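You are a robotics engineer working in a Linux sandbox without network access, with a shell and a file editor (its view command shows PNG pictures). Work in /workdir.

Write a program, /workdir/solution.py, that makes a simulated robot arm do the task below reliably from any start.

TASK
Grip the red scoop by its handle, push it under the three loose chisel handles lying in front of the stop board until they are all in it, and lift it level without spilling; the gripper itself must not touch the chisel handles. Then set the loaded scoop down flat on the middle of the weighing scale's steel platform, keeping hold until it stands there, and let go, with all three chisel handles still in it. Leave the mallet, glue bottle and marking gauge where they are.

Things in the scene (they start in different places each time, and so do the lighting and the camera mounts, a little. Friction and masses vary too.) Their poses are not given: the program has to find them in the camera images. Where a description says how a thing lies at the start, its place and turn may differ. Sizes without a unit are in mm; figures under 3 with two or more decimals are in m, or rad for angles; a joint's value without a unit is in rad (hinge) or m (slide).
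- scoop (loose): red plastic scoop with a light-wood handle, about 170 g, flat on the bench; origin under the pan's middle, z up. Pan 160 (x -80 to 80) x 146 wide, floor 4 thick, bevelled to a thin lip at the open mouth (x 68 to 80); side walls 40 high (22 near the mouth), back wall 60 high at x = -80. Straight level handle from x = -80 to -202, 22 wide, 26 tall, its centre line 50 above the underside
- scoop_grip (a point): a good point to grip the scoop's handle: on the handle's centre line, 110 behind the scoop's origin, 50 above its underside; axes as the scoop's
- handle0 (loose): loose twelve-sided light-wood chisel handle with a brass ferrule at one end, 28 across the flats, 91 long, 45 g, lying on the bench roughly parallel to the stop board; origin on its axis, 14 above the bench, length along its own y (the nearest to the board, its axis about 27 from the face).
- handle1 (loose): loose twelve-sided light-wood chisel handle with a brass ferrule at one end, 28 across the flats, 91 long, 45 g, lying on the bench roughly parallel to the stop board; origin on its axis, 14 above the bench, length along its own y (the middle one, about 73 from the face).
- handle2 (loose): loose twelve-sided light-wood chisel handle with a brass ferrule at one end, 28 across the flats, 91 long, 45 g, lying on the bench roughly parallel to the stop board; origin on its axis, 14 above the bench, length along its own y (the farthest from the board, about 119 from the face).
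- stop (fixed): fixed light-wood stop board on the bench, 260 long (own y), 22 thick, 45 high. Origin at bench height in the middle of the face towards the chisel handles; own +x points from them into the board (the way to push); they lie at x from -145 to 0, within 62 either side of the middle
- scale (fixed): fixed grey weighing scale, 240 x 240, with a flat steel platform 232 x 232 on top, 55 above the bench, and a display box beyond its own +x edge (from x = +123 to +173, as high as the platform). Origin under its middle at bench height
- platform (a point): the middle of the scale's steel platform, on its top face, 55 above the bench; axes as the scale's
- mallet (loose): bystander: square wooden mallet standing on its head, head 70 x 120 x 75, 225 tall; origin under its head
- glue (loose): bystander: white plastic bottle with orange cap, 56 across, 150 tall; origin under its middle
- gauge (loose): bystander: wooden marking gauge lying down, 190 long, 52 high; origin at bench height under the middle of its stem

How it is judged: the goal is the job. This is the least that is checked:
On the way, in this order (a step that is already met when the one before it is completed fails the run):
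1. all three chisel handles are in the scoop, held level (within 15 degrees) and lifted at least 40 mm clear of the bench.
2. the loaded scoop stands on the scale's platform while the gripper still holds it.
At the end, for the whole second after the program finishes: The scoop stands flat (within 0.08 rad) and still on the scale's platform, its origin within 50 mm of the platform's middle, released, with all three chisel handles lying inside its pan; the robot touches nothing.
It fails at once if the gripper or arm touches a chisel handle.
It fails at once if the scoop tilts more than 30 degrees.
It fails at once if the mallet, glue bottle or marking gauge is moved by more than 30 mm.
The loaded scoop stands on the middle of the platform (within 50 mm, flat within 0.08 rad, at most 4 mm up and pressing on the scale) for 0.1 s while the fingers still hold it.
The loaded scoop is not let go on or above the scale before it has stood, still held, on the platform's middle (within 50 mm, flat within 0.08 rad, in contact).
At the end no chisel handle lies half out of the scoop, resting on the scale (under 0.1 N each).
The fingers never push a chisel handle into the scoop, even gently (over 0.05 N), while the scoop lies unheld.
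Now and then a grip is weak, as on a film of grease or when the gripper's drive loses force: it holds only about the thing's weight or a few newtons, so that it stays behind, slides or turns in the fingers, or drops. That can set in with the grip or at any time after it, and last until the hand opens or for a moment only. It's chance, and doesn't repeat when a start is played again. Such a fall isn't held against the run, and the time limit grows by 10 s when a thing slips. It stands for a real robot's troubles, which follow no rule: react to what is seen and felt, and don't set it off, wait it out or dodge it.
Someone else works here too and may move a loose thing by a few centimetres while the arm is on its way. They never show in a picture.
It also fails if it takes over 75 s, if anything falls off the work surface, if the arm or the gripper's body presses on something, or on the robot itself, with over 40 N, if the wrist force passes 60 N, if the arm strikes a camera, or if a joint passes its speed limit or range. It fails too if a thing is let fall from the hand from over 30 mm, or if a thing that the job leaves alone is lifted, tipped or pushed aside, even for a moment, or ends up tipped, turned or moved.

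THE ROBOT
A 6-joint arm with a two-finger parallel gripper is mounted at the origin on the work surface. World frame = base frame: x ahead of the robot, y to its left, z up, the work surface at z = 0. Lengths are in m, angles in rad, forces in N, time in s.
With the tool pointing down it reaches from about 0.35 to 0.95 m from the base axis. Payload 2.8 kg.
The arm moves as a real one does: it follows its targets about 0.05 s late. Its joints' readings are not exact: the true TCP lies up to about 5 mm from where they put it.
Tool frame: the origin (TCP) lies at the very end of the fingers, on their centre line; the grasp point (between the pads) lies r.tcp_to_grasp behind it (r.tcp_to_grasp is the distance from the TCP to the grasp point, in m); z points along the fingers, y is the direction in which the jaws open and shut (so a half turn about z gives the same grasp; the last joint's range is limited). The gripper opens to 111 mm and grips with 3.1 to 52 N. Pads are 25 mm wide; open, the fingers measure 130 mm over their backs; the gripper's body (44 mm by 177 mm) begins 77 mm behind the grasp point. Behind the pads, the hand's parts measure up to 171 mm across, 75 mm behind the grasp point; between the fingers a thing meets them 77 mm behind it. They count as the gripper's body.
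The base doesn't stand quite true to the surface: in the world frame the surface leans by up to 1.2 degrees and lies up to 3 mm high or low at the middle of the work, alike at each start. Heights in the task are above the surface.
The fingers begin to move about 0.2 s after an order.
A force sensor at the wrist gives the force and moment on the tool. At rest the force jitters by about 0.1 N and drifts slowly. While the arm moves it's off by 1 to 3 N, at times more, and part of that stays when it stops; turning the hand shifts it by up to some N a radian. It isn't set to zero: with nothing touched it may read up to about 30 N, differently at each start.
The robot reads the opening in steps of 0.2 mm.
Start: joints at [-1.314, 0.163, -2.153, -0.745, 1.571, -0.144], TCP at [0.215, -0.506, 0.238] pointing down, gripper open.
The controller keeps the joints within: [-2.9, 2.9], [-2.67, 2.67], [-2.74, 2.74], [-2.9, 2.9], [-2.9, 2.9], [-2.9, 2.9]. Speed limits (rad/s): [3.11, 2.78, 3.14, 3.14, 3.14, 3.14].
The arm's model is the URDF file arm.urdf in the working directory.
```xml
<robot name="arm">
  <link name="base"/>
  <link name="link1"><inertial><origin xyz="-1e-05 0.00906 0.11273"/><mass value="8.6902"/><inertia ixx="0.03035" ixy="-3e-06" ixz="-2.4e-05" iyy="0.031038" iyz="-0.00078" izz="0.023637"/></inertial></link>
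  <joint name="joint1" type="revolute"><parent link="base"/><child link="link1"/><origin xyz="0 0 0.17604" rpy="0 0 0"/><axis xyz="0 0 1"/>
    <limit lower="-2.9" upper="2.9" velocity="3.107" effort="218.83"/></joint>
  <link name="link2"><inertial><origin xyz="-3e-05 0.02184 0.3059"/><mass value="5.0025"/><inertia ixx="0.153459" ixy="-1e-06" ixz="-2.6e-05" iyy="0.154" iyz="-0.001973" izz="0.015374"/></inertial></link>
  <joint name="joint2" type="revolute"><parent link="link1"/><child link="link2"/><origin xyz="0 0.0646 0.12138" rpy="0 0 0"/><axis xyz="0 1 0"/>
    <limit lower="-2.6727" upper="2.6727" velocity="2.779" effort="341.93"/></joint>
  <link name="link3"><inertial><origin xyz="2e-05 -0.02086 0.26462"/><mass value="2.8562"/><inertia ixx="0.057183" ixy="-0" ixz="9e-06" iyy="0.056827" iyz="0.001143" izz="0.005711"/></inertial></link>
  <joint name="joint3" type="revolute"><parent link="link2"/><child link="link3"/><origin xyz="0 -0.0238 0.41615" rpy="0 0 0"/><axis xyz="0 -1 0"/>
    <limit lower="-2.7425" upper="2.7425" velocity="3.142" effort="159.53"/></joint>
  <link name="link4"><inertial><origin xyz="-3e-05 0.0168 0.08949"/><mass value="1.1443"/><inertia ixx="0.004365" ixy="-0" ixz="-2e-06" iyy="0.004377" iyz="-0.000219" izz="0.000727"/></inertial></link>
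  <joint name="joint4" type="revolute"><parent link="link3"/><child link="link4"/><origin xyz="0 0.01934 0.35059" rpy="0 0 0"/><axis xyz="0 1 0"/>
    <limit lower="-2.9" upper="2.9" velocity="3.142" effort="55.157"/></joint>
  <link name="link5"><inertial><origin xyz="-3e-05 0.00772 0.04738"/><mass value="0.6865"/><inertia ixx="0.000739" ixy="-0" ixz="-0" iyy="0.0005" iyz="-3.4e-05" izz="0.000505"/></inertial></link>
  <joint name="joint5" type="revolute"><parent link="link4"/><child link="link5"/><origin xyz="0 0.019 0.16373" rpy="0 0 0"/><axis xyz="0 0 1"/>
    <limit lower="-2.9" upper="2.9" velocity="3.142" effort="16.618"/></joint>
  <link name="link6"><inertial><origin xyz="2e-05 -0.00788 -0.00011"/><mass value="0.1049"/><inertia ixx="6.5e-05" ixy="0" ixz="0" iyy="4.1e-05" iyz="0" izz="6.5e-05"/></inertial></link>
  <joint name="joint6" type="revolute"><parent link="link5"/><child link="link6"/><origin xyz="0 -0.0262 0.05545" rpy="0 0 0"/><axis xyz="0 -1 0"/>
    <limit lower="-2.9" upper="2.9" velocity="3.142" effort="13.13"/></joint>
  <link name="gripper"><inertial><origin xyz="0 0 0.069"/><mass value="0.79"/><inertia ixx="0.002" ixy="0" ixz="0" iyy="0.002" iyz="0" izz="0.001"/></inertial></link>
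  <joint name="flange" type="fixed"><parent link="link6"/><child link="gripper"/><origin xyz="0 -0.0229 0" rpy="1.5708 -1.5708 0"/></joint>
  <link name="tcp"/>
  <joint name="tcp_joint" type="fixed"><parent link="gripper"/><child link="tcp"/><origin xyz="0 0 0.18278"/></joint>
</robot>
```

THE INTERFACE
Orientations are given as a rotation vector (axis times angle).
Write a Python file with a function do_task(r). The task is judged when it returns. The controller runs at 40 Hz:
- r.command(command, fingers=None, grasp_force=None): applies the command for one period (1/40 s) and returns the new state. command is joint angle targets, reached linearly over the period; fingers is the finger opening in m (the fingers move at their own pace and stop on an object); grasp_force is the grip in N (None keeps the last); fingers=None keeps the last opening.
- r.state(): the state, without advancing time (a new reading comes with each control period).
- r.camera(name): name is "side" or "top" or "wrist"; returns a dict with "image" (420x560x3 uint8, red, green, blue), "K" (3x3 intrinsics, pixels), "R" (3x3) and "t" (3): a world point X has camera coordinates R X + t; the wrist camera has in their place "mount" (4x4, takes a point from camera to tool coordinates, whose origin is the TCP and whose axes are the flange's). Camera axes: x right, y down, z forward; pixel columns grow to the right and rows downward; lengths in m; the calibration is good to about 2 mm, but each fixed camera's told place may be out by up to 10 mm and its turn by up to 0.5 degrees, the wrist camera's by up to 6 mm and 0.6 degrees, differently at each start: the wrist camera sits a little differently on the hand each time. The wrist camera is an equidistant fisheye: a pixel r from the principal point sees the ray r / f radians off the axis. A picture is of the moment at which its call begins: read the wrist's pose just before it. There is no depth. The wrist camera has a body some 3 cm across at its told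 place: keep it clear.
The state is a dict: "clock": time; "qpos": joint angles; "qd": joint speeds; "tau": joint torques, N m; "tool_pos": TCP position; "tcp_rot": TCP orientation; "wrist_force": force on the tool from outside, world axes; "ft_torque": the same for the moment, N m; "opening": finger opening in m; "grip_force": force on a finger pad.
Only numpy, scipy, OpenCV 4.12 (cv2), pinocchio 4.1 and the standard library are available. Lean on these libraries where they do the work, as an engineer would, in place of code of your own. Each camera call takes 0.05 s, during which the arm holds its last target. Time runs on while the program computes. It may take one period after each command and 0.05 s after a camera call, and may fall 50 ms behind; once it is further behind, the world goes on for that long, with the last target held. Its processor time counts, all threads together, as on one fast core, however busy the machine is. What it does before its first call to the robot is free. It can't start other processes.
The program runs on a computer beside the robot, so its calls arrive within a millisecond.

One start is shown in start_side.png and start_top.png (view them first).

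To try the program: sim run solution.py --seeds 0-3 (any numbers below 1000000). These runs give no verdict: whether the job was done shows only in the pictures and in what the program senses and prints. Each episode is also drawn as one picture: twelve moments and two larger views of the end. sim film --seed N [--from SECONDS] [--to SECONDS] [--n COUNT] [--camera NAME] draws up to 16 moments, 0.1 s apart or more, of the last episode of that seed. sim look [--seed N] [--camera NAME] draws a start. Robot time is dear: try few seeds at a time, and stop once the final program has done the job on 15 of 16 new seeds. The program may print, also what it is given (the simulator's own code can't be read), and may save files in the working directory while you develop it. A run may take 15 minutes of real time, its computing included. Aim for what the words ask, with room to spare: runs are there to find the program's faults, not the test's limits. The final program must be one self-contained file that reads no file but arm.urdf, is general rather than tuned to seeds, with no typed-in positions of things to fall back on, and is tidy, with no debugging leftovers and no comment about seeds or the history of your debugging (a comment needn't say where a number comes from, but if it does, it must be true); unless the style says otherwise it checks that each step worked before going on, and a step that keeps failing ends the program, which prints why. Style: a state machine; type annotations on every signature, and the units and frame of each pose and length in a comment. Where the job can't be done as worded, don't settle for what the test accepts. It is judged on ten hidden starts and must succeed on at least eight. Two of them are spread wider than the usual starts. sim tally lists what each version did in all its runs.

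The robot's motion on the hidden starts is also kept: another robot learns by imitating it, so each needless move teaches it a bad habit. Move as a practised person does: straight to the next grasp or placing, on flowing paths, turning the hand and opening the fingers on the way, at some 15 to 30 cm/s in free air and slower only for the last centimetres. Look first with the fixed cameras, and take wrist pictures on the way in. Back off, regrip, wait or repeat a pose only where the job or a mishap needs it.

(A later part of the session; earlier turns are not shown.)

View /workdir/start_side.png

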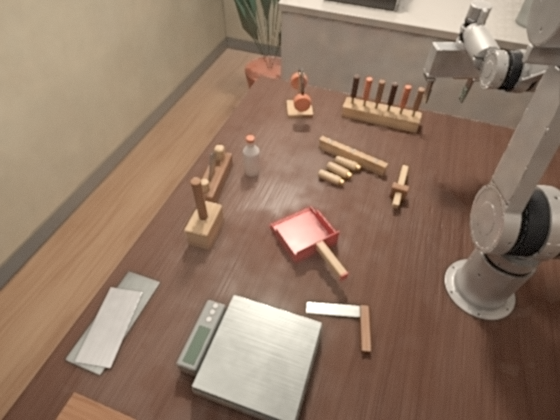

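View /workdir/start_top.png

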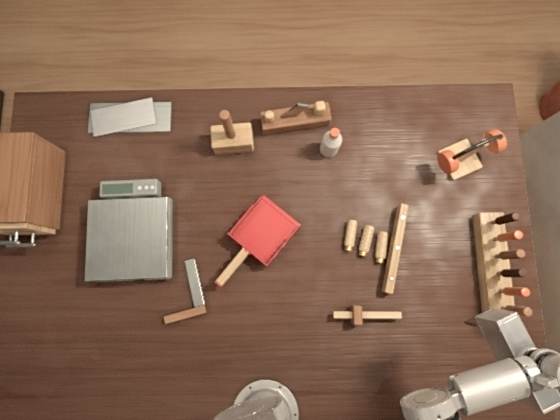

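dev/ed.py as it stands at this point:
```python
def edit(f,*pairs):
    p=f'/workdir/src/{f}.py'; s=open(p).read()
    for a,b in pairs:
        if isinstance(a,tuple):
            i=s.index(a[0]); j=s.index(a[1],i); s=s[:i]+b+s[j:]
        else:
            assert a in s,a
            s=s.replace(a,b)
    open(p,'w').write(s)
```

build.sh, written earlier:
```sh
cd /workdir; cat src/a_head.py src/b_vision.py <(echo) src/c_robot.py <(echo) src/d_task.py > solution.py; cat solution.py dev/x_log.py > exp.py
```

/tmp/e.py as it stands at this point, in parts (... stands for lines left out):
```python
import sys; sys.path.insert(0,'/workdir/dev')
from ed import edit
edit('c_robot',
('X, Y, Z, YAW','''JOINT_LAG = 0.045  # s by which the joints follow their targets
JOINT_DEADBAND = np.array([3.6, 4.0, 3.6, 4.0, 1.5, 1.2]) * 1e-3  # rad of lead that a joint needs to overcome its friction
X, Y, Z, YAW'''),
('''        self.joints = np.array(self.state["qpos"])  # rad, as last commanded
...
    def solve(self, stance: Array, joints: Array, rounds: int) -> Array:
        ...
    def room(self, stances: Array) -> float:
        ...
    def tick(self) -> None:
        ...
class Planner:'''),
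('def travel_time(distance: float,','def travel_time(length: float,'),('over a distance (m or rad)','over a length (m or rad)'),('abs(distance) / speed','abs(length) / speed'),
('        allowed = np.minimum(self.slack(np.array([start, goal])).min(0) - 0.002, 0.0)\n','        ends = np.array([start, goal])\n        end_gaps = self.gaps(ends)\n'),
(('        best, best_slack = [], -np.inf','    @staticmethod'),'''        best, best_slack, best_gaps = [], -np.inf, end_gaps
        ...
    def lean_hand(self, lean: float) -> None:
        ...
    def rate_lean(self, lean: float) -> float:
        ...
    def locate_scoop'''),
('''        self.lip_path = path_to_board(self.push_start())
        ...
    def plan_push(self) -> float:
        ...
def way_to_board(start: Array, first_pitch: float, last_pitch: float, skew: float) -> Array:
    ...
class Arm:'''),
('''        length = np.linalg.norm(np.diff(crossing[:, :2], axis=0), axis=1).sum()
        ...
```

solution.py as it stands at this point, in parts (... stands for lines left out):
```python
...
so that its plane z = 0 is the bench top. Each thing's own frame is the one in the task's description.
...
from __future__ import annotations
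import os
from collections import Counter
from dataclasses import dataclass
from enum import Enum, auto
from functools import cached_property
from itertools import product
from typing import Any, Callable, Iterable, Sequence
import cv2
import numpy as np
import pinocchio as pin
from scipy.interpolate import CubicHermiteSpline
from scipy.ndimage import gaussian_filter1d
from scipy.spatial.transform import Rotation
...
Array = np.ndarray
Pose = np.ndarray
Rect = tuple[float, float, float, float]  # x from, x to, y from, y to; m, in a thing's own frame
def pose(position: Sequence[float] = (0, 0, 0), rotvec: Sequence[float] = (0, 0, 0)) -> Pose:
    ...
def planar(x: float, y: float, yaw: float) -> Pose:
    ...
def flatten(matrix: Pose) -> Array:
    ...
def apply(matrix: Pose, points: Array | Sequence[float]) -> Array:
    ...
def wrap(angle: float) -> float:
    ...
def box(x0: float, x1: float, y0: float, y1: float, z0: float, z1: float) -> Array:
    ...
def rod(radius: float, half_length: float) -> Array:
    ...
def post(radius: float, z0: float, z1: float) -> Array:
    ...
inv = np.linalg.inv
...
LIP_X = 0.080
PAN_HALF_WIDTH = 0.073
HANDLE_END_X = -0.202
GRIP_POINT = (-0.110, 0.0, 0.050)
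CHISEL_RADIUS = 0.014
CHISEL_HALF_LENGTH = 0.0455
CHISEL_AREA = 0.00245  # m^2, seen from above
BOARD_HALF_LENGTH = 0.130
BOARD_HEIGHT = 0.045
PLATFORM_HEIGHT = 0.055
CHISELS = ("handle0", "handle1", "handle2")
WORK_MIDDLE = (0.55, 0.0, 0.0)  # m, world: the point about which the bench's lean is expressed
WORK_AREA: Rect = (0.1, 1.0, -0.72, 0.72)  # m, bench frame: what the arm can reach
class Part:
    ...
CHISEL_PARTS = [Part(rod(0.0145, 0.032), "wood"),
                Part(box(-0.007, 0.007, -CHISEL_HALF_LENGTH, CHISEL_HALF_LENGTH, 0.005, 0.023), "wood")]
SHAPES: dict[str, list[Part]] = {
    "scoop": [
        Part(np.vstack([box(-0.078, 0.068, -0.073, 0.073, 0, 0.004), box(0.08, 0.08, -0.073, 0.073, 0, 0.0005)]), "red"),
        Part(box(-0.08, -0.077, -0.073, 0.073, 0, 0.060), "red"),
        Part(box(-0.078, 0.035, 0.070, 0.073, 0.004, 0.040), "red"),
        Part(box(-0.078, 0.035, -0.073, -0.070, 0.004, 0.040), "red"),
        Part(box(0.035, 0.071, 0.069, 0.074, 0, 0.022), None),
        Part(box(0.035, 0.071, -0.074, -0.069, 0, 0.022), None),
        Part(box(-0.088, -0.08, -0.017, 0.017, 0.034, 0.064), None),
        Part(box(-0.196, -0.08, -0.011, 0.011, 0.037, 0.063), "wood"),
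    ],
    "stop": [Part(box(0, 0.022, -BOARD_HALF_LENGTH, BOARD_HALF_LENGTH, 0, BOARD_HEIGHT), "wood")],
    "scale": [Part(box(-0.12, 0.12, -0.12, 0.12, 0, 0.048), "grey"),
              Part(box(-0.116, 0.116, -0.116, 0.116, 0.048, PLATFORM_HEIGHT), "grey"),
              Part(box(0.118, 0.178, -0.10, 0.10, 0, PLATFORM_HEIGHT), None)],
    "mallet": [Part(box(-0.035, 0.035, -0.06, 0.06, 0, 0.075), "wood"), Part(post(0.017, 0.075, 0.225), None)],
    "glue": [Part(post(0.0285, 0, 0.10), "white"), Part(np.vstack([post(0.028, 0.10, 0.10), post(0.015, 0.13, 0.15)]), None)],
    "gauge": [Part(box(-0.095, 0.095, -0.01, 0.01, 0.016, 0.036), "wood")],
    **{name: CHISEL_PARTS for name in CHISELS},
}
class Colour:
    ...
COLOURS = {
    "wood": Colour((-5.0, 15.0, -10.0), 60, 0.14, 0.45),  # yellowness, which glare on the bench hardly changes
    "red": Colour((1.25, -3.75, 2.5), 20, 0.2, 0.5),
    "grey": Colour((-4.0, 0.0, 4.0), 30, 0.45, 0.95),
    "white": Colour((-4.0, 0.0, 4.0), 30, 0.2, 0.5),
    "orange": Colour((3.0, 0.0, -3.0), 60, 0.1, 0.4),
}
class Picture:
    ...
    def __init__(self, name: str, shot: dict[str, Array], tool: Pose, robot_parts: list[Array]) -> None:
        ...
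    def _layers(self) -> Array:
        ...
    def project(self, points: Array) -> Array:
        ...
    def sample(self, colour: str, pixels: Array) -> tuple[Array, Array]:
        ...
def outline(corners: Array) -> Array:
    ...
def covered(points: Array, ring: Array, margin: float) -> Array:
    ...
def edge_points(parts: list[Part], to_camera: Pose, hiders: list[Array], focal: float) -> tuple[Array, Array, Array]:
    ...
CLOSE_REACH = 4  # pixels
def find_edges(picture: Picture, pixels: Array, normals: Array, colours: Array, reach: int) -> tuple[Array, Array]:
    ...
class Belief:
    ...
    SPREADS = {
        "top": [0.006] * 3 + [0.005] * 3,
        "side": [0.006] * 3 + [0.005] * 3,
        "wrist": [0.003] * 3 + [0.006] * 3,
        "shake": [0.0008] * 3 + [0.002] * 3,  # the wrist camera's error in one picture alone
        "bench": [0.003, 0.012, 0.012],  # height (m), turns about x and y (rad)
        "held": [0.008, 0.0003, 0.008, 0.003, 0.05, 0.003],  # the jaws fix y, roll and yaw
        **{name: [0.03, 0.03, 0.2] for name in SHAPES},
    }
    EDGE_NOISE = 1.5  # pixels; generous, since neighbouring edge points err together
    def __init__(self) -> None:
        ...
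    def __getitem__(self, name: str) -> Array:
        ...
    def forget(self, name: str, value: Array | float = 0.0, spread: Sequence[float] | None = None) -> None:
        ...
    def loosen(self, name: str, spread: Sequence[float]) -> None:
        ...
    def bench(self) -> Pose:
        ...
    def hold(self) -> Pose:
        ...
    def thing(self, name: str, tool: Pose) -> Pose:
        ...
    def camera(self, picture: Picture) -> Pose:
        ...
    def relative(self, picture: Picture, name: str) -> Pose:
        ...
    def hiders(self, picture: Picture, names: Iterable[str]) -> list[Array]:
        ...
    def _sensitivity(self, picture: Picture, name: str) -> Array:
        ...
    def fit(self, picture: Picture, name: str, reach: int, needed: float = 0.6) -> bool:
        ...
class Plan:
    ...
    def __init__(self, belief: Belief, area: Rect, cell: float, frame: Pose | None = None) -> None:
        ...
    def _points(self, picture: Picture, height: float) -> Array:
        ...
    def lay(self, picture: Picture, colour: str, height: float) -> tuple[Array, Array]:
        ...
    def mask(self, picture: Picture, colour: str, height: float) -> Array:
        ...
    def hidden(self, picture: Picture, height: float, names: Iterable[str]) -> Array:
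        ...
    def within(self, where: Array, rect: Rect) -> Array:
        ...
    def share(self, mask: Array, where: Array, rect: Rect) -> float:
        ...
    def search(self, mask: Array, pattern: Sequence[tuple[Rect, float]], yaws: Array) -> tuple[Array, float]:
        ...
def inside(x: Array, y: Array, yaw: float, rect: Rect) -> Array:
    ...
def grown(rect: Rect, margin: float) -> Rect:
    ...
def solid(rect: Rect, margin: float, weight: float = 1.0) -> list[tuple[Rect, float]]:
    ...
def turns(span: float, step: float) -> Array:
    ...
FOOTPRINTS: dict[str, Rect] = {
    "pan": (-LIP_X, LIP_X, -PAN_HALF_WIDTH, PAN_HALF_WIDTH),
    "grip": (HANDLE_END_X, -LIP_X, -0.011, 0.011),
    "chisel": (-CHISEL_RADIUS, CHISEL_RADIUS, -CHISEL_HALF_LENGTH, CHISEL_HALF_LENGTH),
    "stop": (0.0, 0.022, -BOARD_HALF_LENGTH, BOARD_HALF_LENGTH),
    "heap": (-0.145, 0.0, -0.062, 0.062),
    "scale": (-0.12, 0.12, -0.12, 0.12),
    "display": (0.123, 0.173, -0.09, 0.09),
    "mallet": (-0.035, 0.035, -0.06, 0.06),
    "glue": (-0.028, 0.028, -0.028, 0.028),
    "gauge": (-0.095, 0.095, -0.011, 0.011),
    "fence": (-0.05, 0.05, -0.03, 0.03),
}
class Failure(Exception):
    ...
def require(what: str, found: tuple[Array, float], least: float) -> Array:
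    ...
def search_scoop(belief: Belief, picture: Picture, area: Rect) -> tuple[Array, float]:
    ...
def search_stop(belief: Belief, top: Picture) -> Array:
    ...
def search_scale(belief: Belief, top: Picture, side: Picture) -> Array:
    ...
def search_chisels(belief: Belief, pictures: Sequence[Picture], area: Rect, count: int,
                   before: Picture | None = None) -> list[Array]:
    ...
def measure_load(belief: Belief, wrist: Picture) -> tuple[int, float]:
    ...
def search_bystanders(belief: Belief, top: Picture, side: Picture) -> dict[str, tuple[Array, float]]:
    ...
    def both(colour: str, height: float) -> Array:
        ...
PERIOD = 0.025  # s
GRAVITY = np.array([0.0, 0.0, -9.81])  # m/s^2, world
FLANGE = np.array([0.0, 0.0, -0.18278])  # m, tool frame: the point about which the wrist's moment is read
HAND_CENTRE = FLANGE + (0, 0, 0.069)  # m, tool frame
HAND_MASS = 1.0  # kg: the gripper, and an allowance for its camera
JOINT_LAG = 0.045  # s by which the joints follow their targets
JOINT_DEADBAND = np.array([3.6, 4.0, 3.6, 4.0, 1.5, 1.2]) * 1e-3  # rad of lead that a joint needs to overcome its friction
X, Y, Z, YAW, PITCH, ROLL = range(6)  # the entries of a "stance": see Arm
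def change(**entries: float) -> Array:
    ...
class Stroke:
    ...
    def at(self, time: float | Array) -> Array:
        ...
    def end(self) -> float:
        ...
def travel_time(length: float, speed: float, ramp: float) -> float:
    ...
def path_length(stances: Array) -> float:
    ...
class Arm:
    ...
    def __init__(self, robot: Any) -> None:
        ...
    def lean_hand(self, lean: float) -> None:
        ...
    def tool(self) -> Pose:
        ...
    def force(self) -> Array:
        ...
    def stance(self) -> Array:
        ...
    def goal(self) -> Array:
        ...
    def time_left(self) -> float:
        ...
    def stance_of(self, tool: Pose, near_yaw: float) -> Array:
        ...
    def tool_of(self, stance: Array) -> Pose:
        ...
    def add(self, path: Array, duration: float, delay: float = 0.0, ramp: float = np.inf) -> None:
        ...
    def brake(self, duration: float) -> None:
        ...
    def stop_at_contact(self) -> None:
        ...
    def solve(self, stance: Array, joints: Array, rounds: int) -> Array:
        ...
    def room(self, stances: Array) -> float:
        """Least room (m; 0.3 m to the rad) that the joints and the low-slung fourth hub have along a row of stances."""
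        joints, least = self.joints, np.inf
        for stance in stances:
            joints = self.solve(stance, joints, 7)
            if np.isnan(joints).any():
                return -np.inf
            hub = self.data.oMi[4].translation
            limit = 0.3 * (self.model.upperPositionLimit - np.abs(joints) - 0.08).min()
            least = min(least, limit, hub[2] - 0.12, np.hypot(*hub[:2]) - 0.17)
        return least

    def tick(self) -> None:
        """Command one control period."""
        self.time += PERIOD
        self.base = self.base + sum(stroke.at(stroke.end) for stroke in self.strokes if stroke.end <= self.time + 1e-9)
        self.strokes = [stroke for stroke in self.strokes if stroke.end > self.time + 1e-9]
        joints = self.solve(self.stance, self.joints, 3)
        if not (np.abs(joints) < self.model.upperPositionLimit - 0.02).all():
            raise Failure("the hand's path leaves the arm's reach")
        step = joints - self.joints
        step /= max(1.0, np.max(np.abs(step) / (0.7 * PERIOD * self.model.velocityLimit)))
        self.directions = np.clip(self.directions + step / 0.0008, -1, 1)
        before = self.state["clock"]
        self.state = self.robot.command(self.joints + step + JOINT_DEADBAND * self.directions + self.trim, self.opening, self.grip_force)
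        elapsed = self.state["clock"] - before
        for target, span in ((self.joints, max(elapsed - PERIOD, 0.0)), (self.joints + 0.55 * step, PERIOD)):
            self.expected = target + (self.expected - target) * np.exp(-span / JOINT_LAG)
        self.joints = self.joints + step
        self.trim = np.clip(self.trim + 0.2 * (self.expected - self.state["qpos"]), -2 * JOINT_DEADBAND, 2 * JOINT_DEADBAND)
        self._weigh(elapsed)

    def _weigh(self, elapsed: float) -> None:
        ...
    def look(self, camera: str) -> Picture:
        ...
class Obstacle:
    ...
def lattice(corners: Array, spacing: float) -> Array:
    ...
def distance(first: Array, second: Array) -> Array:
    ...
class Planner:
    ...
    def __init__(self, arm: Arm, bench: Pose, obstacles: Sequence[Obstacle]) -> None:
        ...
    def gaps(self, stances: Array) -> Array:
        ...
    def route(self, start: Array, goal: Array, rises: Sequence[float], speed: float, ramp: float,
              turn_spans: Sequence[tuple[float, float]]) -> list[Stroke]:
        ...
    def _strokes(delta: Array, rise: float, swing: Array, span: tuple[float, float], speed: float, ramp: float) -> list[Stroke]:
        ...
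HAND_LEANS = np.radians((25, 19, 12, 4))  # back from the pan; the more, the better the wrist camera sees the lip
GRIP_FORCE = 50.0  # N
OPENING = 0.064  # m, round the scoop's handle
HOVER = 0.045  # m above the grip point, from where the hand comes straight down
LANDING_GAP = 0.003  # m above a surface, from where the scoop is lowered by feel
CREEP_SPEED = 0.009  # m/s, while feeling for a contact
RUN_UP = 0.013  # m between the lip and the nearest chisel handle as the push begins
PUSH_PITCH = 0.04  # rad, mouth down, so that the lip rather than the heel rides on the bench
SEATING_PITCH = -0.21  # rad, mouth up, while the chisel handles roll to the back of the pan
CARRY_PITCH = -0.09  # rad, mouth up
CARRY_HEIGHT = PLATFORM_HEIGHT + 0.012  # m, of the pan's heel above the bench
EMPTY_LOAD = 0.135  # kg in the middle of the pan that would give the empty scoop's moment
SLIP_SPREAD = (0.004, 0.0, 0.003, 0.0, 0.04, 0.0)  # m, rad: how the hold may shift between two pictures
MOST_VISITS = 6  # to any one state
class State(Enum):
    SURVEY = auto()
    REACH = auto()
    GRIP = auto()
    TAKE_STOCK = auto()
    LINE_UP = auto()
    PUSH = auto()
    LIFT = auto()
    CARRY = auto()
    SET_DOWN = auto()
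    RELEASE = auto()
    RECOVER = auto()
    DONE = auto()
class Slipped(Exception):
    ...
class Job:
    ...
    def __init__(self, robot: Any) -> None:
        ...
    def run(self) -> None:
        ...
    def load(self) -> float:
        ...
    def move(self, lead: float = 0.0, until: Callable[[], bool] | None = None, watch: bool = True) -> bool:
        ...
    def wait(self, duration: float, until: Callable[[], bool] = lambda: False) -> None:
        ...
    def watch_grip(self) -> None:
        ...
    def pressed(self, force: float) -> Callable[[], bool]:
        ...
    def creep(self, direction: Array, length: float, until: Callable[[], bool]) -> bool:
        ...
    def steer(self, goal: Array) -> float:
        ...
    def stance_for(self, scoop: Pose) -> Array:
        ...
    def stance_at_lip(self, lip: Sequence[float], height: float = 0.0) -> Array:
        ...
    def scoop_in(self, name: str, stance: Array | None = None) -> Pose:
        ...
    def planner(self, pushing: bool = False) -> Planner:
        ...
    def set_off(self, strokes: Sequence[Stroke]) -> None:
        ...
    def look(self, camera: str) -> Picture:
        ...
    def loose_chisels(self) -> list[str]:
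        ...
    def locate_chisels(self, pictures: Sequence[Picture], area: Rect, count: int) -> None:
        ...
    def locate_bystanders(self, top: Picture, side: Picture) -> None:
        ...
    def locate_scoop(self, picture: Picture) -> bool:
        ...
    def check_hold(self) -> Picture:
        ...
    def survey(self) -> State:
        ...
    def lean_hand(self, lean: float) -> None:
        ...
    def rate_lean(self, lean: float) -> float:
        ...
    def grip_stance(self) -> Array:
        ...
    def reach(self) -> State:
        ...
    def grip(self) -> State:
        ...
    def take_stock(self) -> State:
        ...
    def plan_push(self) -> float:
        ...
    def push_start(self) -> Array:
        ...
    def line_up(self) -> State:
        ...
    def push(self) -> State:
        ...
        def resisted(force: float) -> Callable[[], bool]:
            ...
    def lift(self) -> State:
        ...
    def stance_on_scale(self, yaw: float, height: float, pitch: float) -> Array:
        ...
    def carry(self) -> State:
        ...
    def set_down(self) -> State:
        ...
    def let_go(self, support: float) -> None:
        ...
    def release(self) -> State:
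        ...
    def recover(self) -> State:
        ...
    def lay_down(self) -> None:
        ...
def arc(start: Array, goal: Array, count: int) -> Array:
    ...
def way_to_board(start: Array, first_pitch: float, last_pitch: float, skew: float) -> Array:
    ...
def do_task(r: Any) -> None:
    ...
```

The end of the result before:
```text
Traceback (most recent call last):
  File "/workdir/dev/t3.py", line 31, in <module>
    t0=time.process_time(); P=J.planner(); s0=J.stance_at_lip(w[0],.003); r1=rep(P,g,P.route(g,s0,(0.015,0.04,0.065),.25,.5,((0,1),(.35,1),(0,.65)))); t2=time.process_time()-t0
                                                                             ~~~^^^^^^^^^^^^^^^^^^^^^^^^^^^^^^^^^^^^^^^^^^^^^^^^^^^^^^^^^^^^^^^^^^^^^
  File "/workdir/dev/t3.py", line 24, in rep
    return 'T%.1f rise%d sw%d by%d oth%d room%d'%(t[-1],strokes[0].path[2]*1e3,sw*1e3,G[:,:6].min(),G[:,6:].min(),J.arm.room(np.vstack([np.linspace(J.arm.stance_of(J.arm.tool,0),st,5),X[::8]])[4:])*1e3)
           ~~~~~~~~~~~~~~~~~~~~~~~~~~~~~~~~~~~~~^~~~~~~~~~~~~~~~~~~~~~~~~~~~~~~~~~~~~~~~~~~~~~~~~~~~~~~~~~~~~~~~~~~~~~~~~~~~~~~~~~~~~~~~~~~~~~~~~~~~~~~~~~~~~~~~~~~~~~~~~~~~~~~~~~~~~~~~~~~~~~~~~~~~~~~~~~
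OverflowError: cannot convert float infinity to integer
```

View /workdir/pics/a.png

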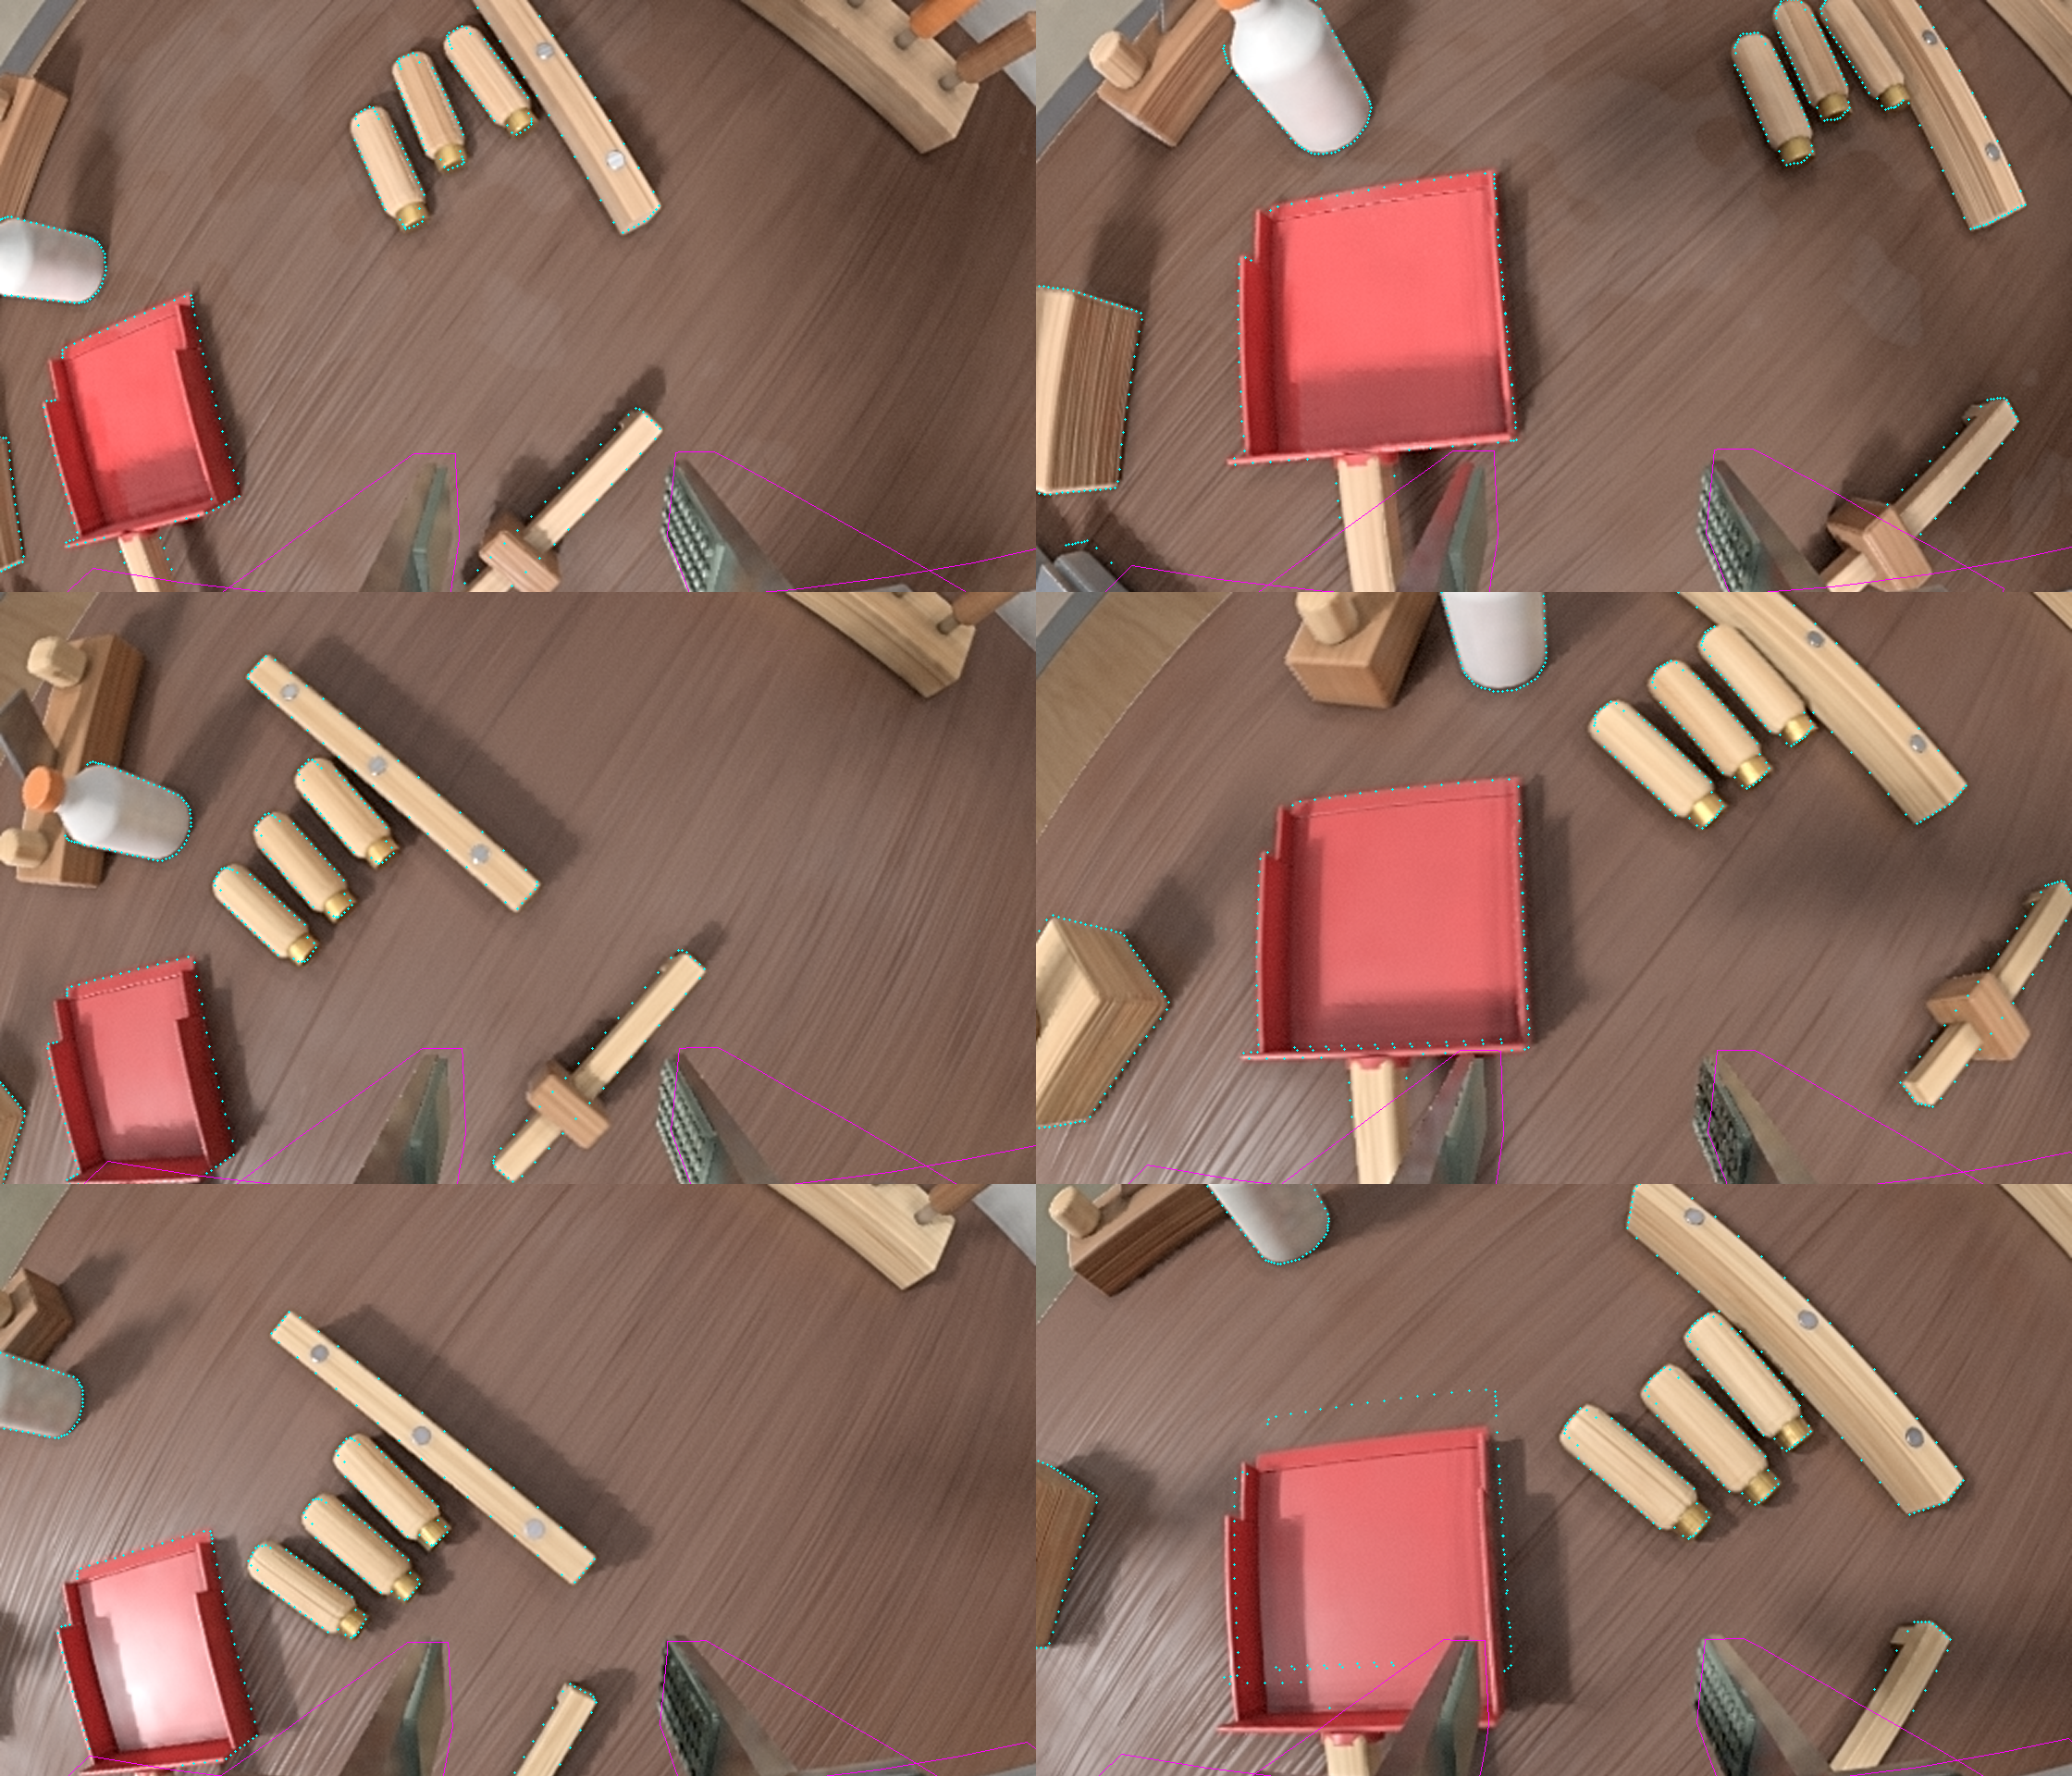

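```bash
cd /workdir; python - <<'E'
import sys; sys.path.insert(0,'/workdir/dev')
from ed import edit
edit('c_robot',(('    def solve','    def room'),'''    def solve(self, stance: Array, joints: Array) -> Array:
        """Joint angles (rad) for a stance, starting from those given; NaN if it is out of reach."""
        target = self.tool_of(stance)
        for _ in range(25):
            jacobian = pin.computeFrameJacobian(self.model, self.data, joints, self.tcp, pin.LOCAL_WORLD_ALIGNED)
            now = pin.updateFramePlacement(self.model, self.data, self.tcp)
            error = np.r_[target[:3, 3] - now.translation, pin.log3(target[:3, :3] @ now.rotation.T)]
            if np.abs(error).max() < 1e-5:
                return joints
            step = jacobian.T @ np.linalg.solve(jacobian @ jacobian.T + 1e-5 * np.eye(6), error)
            joints = joints + step / max(1.0, np.abs(step).max() / 0.3)
        return np.full(6, np.nan)

'''),('joints, 7)','joints)'),('self.joints, 3)','self.joints)'))
E
bash dev/build.sh; OMP_NUM_THREADS=1 python dev/t3.py
```

```text
0 3 [0.66 0.55 0.66] lean 25 push p0.08-0.04 skew0.24 sl2 | T1.8 rise32 sw80 by24 oth12 room50 | T3.4 rise1 sw0 by49 oth12 room141 | t 0.9 0.2 0.0
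1 3 [0.66 0.72 0.63] lean 25 push p0.04-0.04 skew0.00 sl5 | T0.9 rise25 sw0 by56 oth13 room25 | T2.7 rise0 sw79 by22 oth11 room24 | t 0.6 0.0 0.1 s:scoop
2 3 [0.59 0.78 0.68] lean 25 push p0.04-0.04 skew0.00 sl8 | T2.0 rise25 sw0 by26 oth13 room71 | T2.9 rise0 sw0 by24 oth12 room131 | t 0.9 0.0 0.0
3 3 [0.7  0.62 0.67] lean 25 push p0.04-0.04 skew0.00 sl50 | T1.4 rise25 sw25 by95 oth10 room59 | T2.7 rise0 sw0 by57 oth11 room84 | t 0.7 0.0 0.0
4 3 [0.76 0.82 0.73] lean 25 push p0.20-0.04 skew0.16 sl2 | T2.5 rise55 sw24 by21 oth16 room42 | T3.0 rise0 sw50 by32 oth11 room175 | t 0.7 0.1 0.1
5 3 [0.68 0.82 0.64] lean 25 push p0.04-0.04 skew0.00 sl29 | T1.7 rise24 sw0 by45 oth10 room25 | T2.7 rise0 sw0 by38 oth11 room174 | t 0.6 0.0 0.0
6 3 [0.71 0.71 0.72] lean 25 push p0.04-0.04 skew0.00 sl44 | T2.2 rise26 sw0 by26 oth13 room55 | T3.0 rise0 sw0 by45 oth11 room143 | t 0.6 0.0 0.0 s:scoop s:glue
7 3 [0.8  0.36 0.71] lean 12 push p0.20-0.20 skew0.08 sl-1 | T3.2 rise55 sw50 by22 oth13 room98 | T3.4 rise0 sw0 by29 oth11 room190 | t 2.5 0.3 0.0
8 FAIL cannot find the glue (match 0.06)
9 3 [0.53 0.58 0.65] lean 25 push p0.04-0.04 skew0.00 sl3 | T1.7 rise25 sw25 by20 oth9 room42 | T2.7 rise1 sw0 by19 oth12 room177 | t 0.9 0.0 0.0
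10 3 [0.64 0.77 0.67] lean 25 push p0.04-0.04 skew0.00 sl23 | T2.6 rise26 sw0 by39 oth12 room8 | T2.9 rise0 sw0 by39 oth11 room159 | t 0.7 0.0 0.0
11 3 [0.62 0.78 0.67] lean 25 push p0.12-0.04 skew0.00 sl5 | T1.8 rise65 sw0 by103 oth12 room40 | T2.4 rise0 sw0 by123 oth11 room47 | t 0.6 0.1 0.0 s:scoop
12 3 [0.61 0.24 0.63] lean 25 push p0.04-0.04 skew0.00 sl57 | T1.2 rise26 sw0 by102 oth12 room64 | T2.8 rise0 sw0 by79 oth11 room94 | t 0.6 0.0 0.0 s:stop s:glue
13 3 [0.67 0.76 0.68] lean 25 push p0.04-0.04 skew0.00 sl9 | T1.8 rise25 sw50 by25 oth13 room50 | T3.1 rise0 sw0 by26 oth12 room177 | t 0.6 0.1 0.0 s:scale
14 3 [0.54 0.36 0.6 ] lean 25 push p0.04-0.04 skew0.00 sl28 | T2.1 rise26 sw24 by31 oth13 room49 | T3.6 rise0 sw0 by47 oth11 room43 | t 0.7 0.0 0.0 s:scale s:mallet
15 FAIL cannot find the glue (match 0.11)
16 3 [0.63 0.78 0.65] lean 25 push p0.20-0.04 skew0.00 sl2 | T1.9 rise55 sw25 by21 oth13 room-1 | T3.3 rise0 sw24 by31 oth11 room175 | t 0.7 0.0 0.0
17 3 [0.67 0.77 0.64] lean 25 push p0.04-0.04 skew0.00 sl54 | T1.5 rise26 sw0 by72 oth13 room45 | T3.3 rise0 sw0 by70 oth11 room126 | t 0.6 0.0 0.0
18 3 [0.63 0.72 0.67] lean 25 push p0.04-0.04 skew0.00 sl0 | T2.8 rise27 sw0 by23 oth13 room52 | T3.6 rise0 sw0 by74 oth11 room155 | t 1.0 0.0 0.0
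19 FAIL cannot find the glue (match 0.19)
20 3 [0.67 0.74 0.65] lean 25 push p0.04-0.04 skew0.00 sl26 | T1.8 rise25 sw0 by34 oth12 room40 | T3.3 rise0 sw0 by38 oth11 room81 | t 0.6 0.0 0.0
21 3 [0.56 0.7  0.69] lean 25 push p0.04-0.04 skew0.00 sl50 | T1.7 rise25 sw0 by55 oth11 room59 | T3.1 rise0 sw0 by49 oth11 room137 | t 0.6 0.0 0.0
22 3 [0.58 0.6  0.63] lean 25 push p0.04-0.04 skew0.00 sl38 | T1.4 rise25 sw25 by54 oth13 room-10 | T3.0 rise0 sw0 by56 oth12 room22 | t 0.6 0.0 0.0
23 3 [0.64 0.26 0.64] lean 25 push p0.04-0.04 skew0.00 sl22 | T2.1 rise49 sw0 by39 oth12 room41 | T2.9 rise0 sw0 by63 oth12 room97 | t 0.6 0.1 0.0 s:glue
24 3 [0.62 0.7  0.61] lean 25 push p0.04-0.04 skew0.00 sl-40 | T3.8 rise50 sw0 by-21 oth9 room-203 | T2.8 rise0 sw0 by-22 oth11 room175 | t 1.3 0.1 0.0 t:handle2 s:scoop
25 FAIL cannot find the glue (match 0.07)
26 3 [0.68 0.74 0.68] lean 4 push p0.04-0.04 skew0.00 sl22 | T1.9 rise26 sw0 by44 oth11 room-16 | T3.0 rise0 sw0 by45 oth11 room149 | t 0.6 0.0 0.0
27 3 [0.68 0.46 0.72] lean 25 push p0.08-0.04 skew0.00 sl0 | T1.8 rise33 sw0 by103 oth10 room47 | T2.5 rise0 sw0 by97 oth11 room97 | t 0.5 0.0 0.0
28 3 [0.56 0.41 0.68] lean 25 push p0.16-0.16 skew0.24 sl-18 | T2.2 rise48 sw0 by-2 oth13 room99 | T3.9 rise0 sw120 by19 oth11 room84 | t 1.2 0.0 0.2
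29 3 [0.56 0.66 0.73] lean 25 push p0.04-0.04 skew0.00 sl46 | T2.3 rise25 sw25 by33 oth10 room36 | T3.0 rise0 sw0 by28 oth11 room110 | t 0.6 0.0 0.0 s:scale s:glue
30 3 [0.65 0.29 0.63] lean 25 push p0.04-0.04 skew0.00 sl57 | T1.9 rise26 sw0 by49 oth13 room22 | T3.7 rise0 sw0 by29 oth11 room99 | t 0.5 0.0 0.0
31 3 [0.66 0.22 0.72] lean 4 push p0.04-0.04 skew0.00 sl29 | T1.8 rise26 sw0 by50 oth10 room1 | T3.3 rise0 sw0 by55 oth11 room145 | t 0.6 0.0 0.0
32 3 [0.68 0.72 0.73] lean 25 push p0.04-0.04 skew0.00 sl67 | T1.7 rise26 sw0 by81 oth13 room-746 | T3.1 rise0 sw0 by45 oth11 room97 | t 0.6 0.0 0.0
33 3 [0.66 0.78 0.65] lean 4 push p0.20-0.20 skew0.24 sl0 | T2.3 rise54 sw50 by18 oth16 room123 | T3.7 rise0 sw0 by37 oth11 room106 | t 1.4 0.2 0.0 s:scoop
34 FAIL cannot find the glue (match 0.01)
35 3 [0.73 0.45 0.67] lean 25 push p0.04-0.04 skew0.00 sl31 | T1.2 rise25 sw0 by64 oth8 room78 | T2.7 rise0 sw0 by62 oth11 room76 | t 0.9 0.0 0.0
36 FAIL cannot find the glue (match 0.02)
37 3 [0.61 0.7  0.61] lean 25 push p0.04-0.04 skew0.00 sl93 | T1.6 rise25 sw0 by39 oth12 room65 | T3.0 rise0 sw0 by118 oth11 room128 | t 1.1 0.0 0.0
38 3 [0.58 0.28 0.67] lean 25 push p0.04-0.04 skew0.00 sl21 | T1.6 rise25 sw25 by60 oth11 room0 | T2.6 rise0 sw0 by63 oth12 room42 | t 1.1 0.1 0.0
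39 3 [0.61 0.41 0.62] lean 4 push p0.04-0.04 skew0.00 sl8 | T2.0 rise24 sw24 by24 oth8 room3 | T3.4 rise0 sw0 by35 oth11 room167 | t 1.1 0.0 0.0 s:scoop s:scale s:mallet
```

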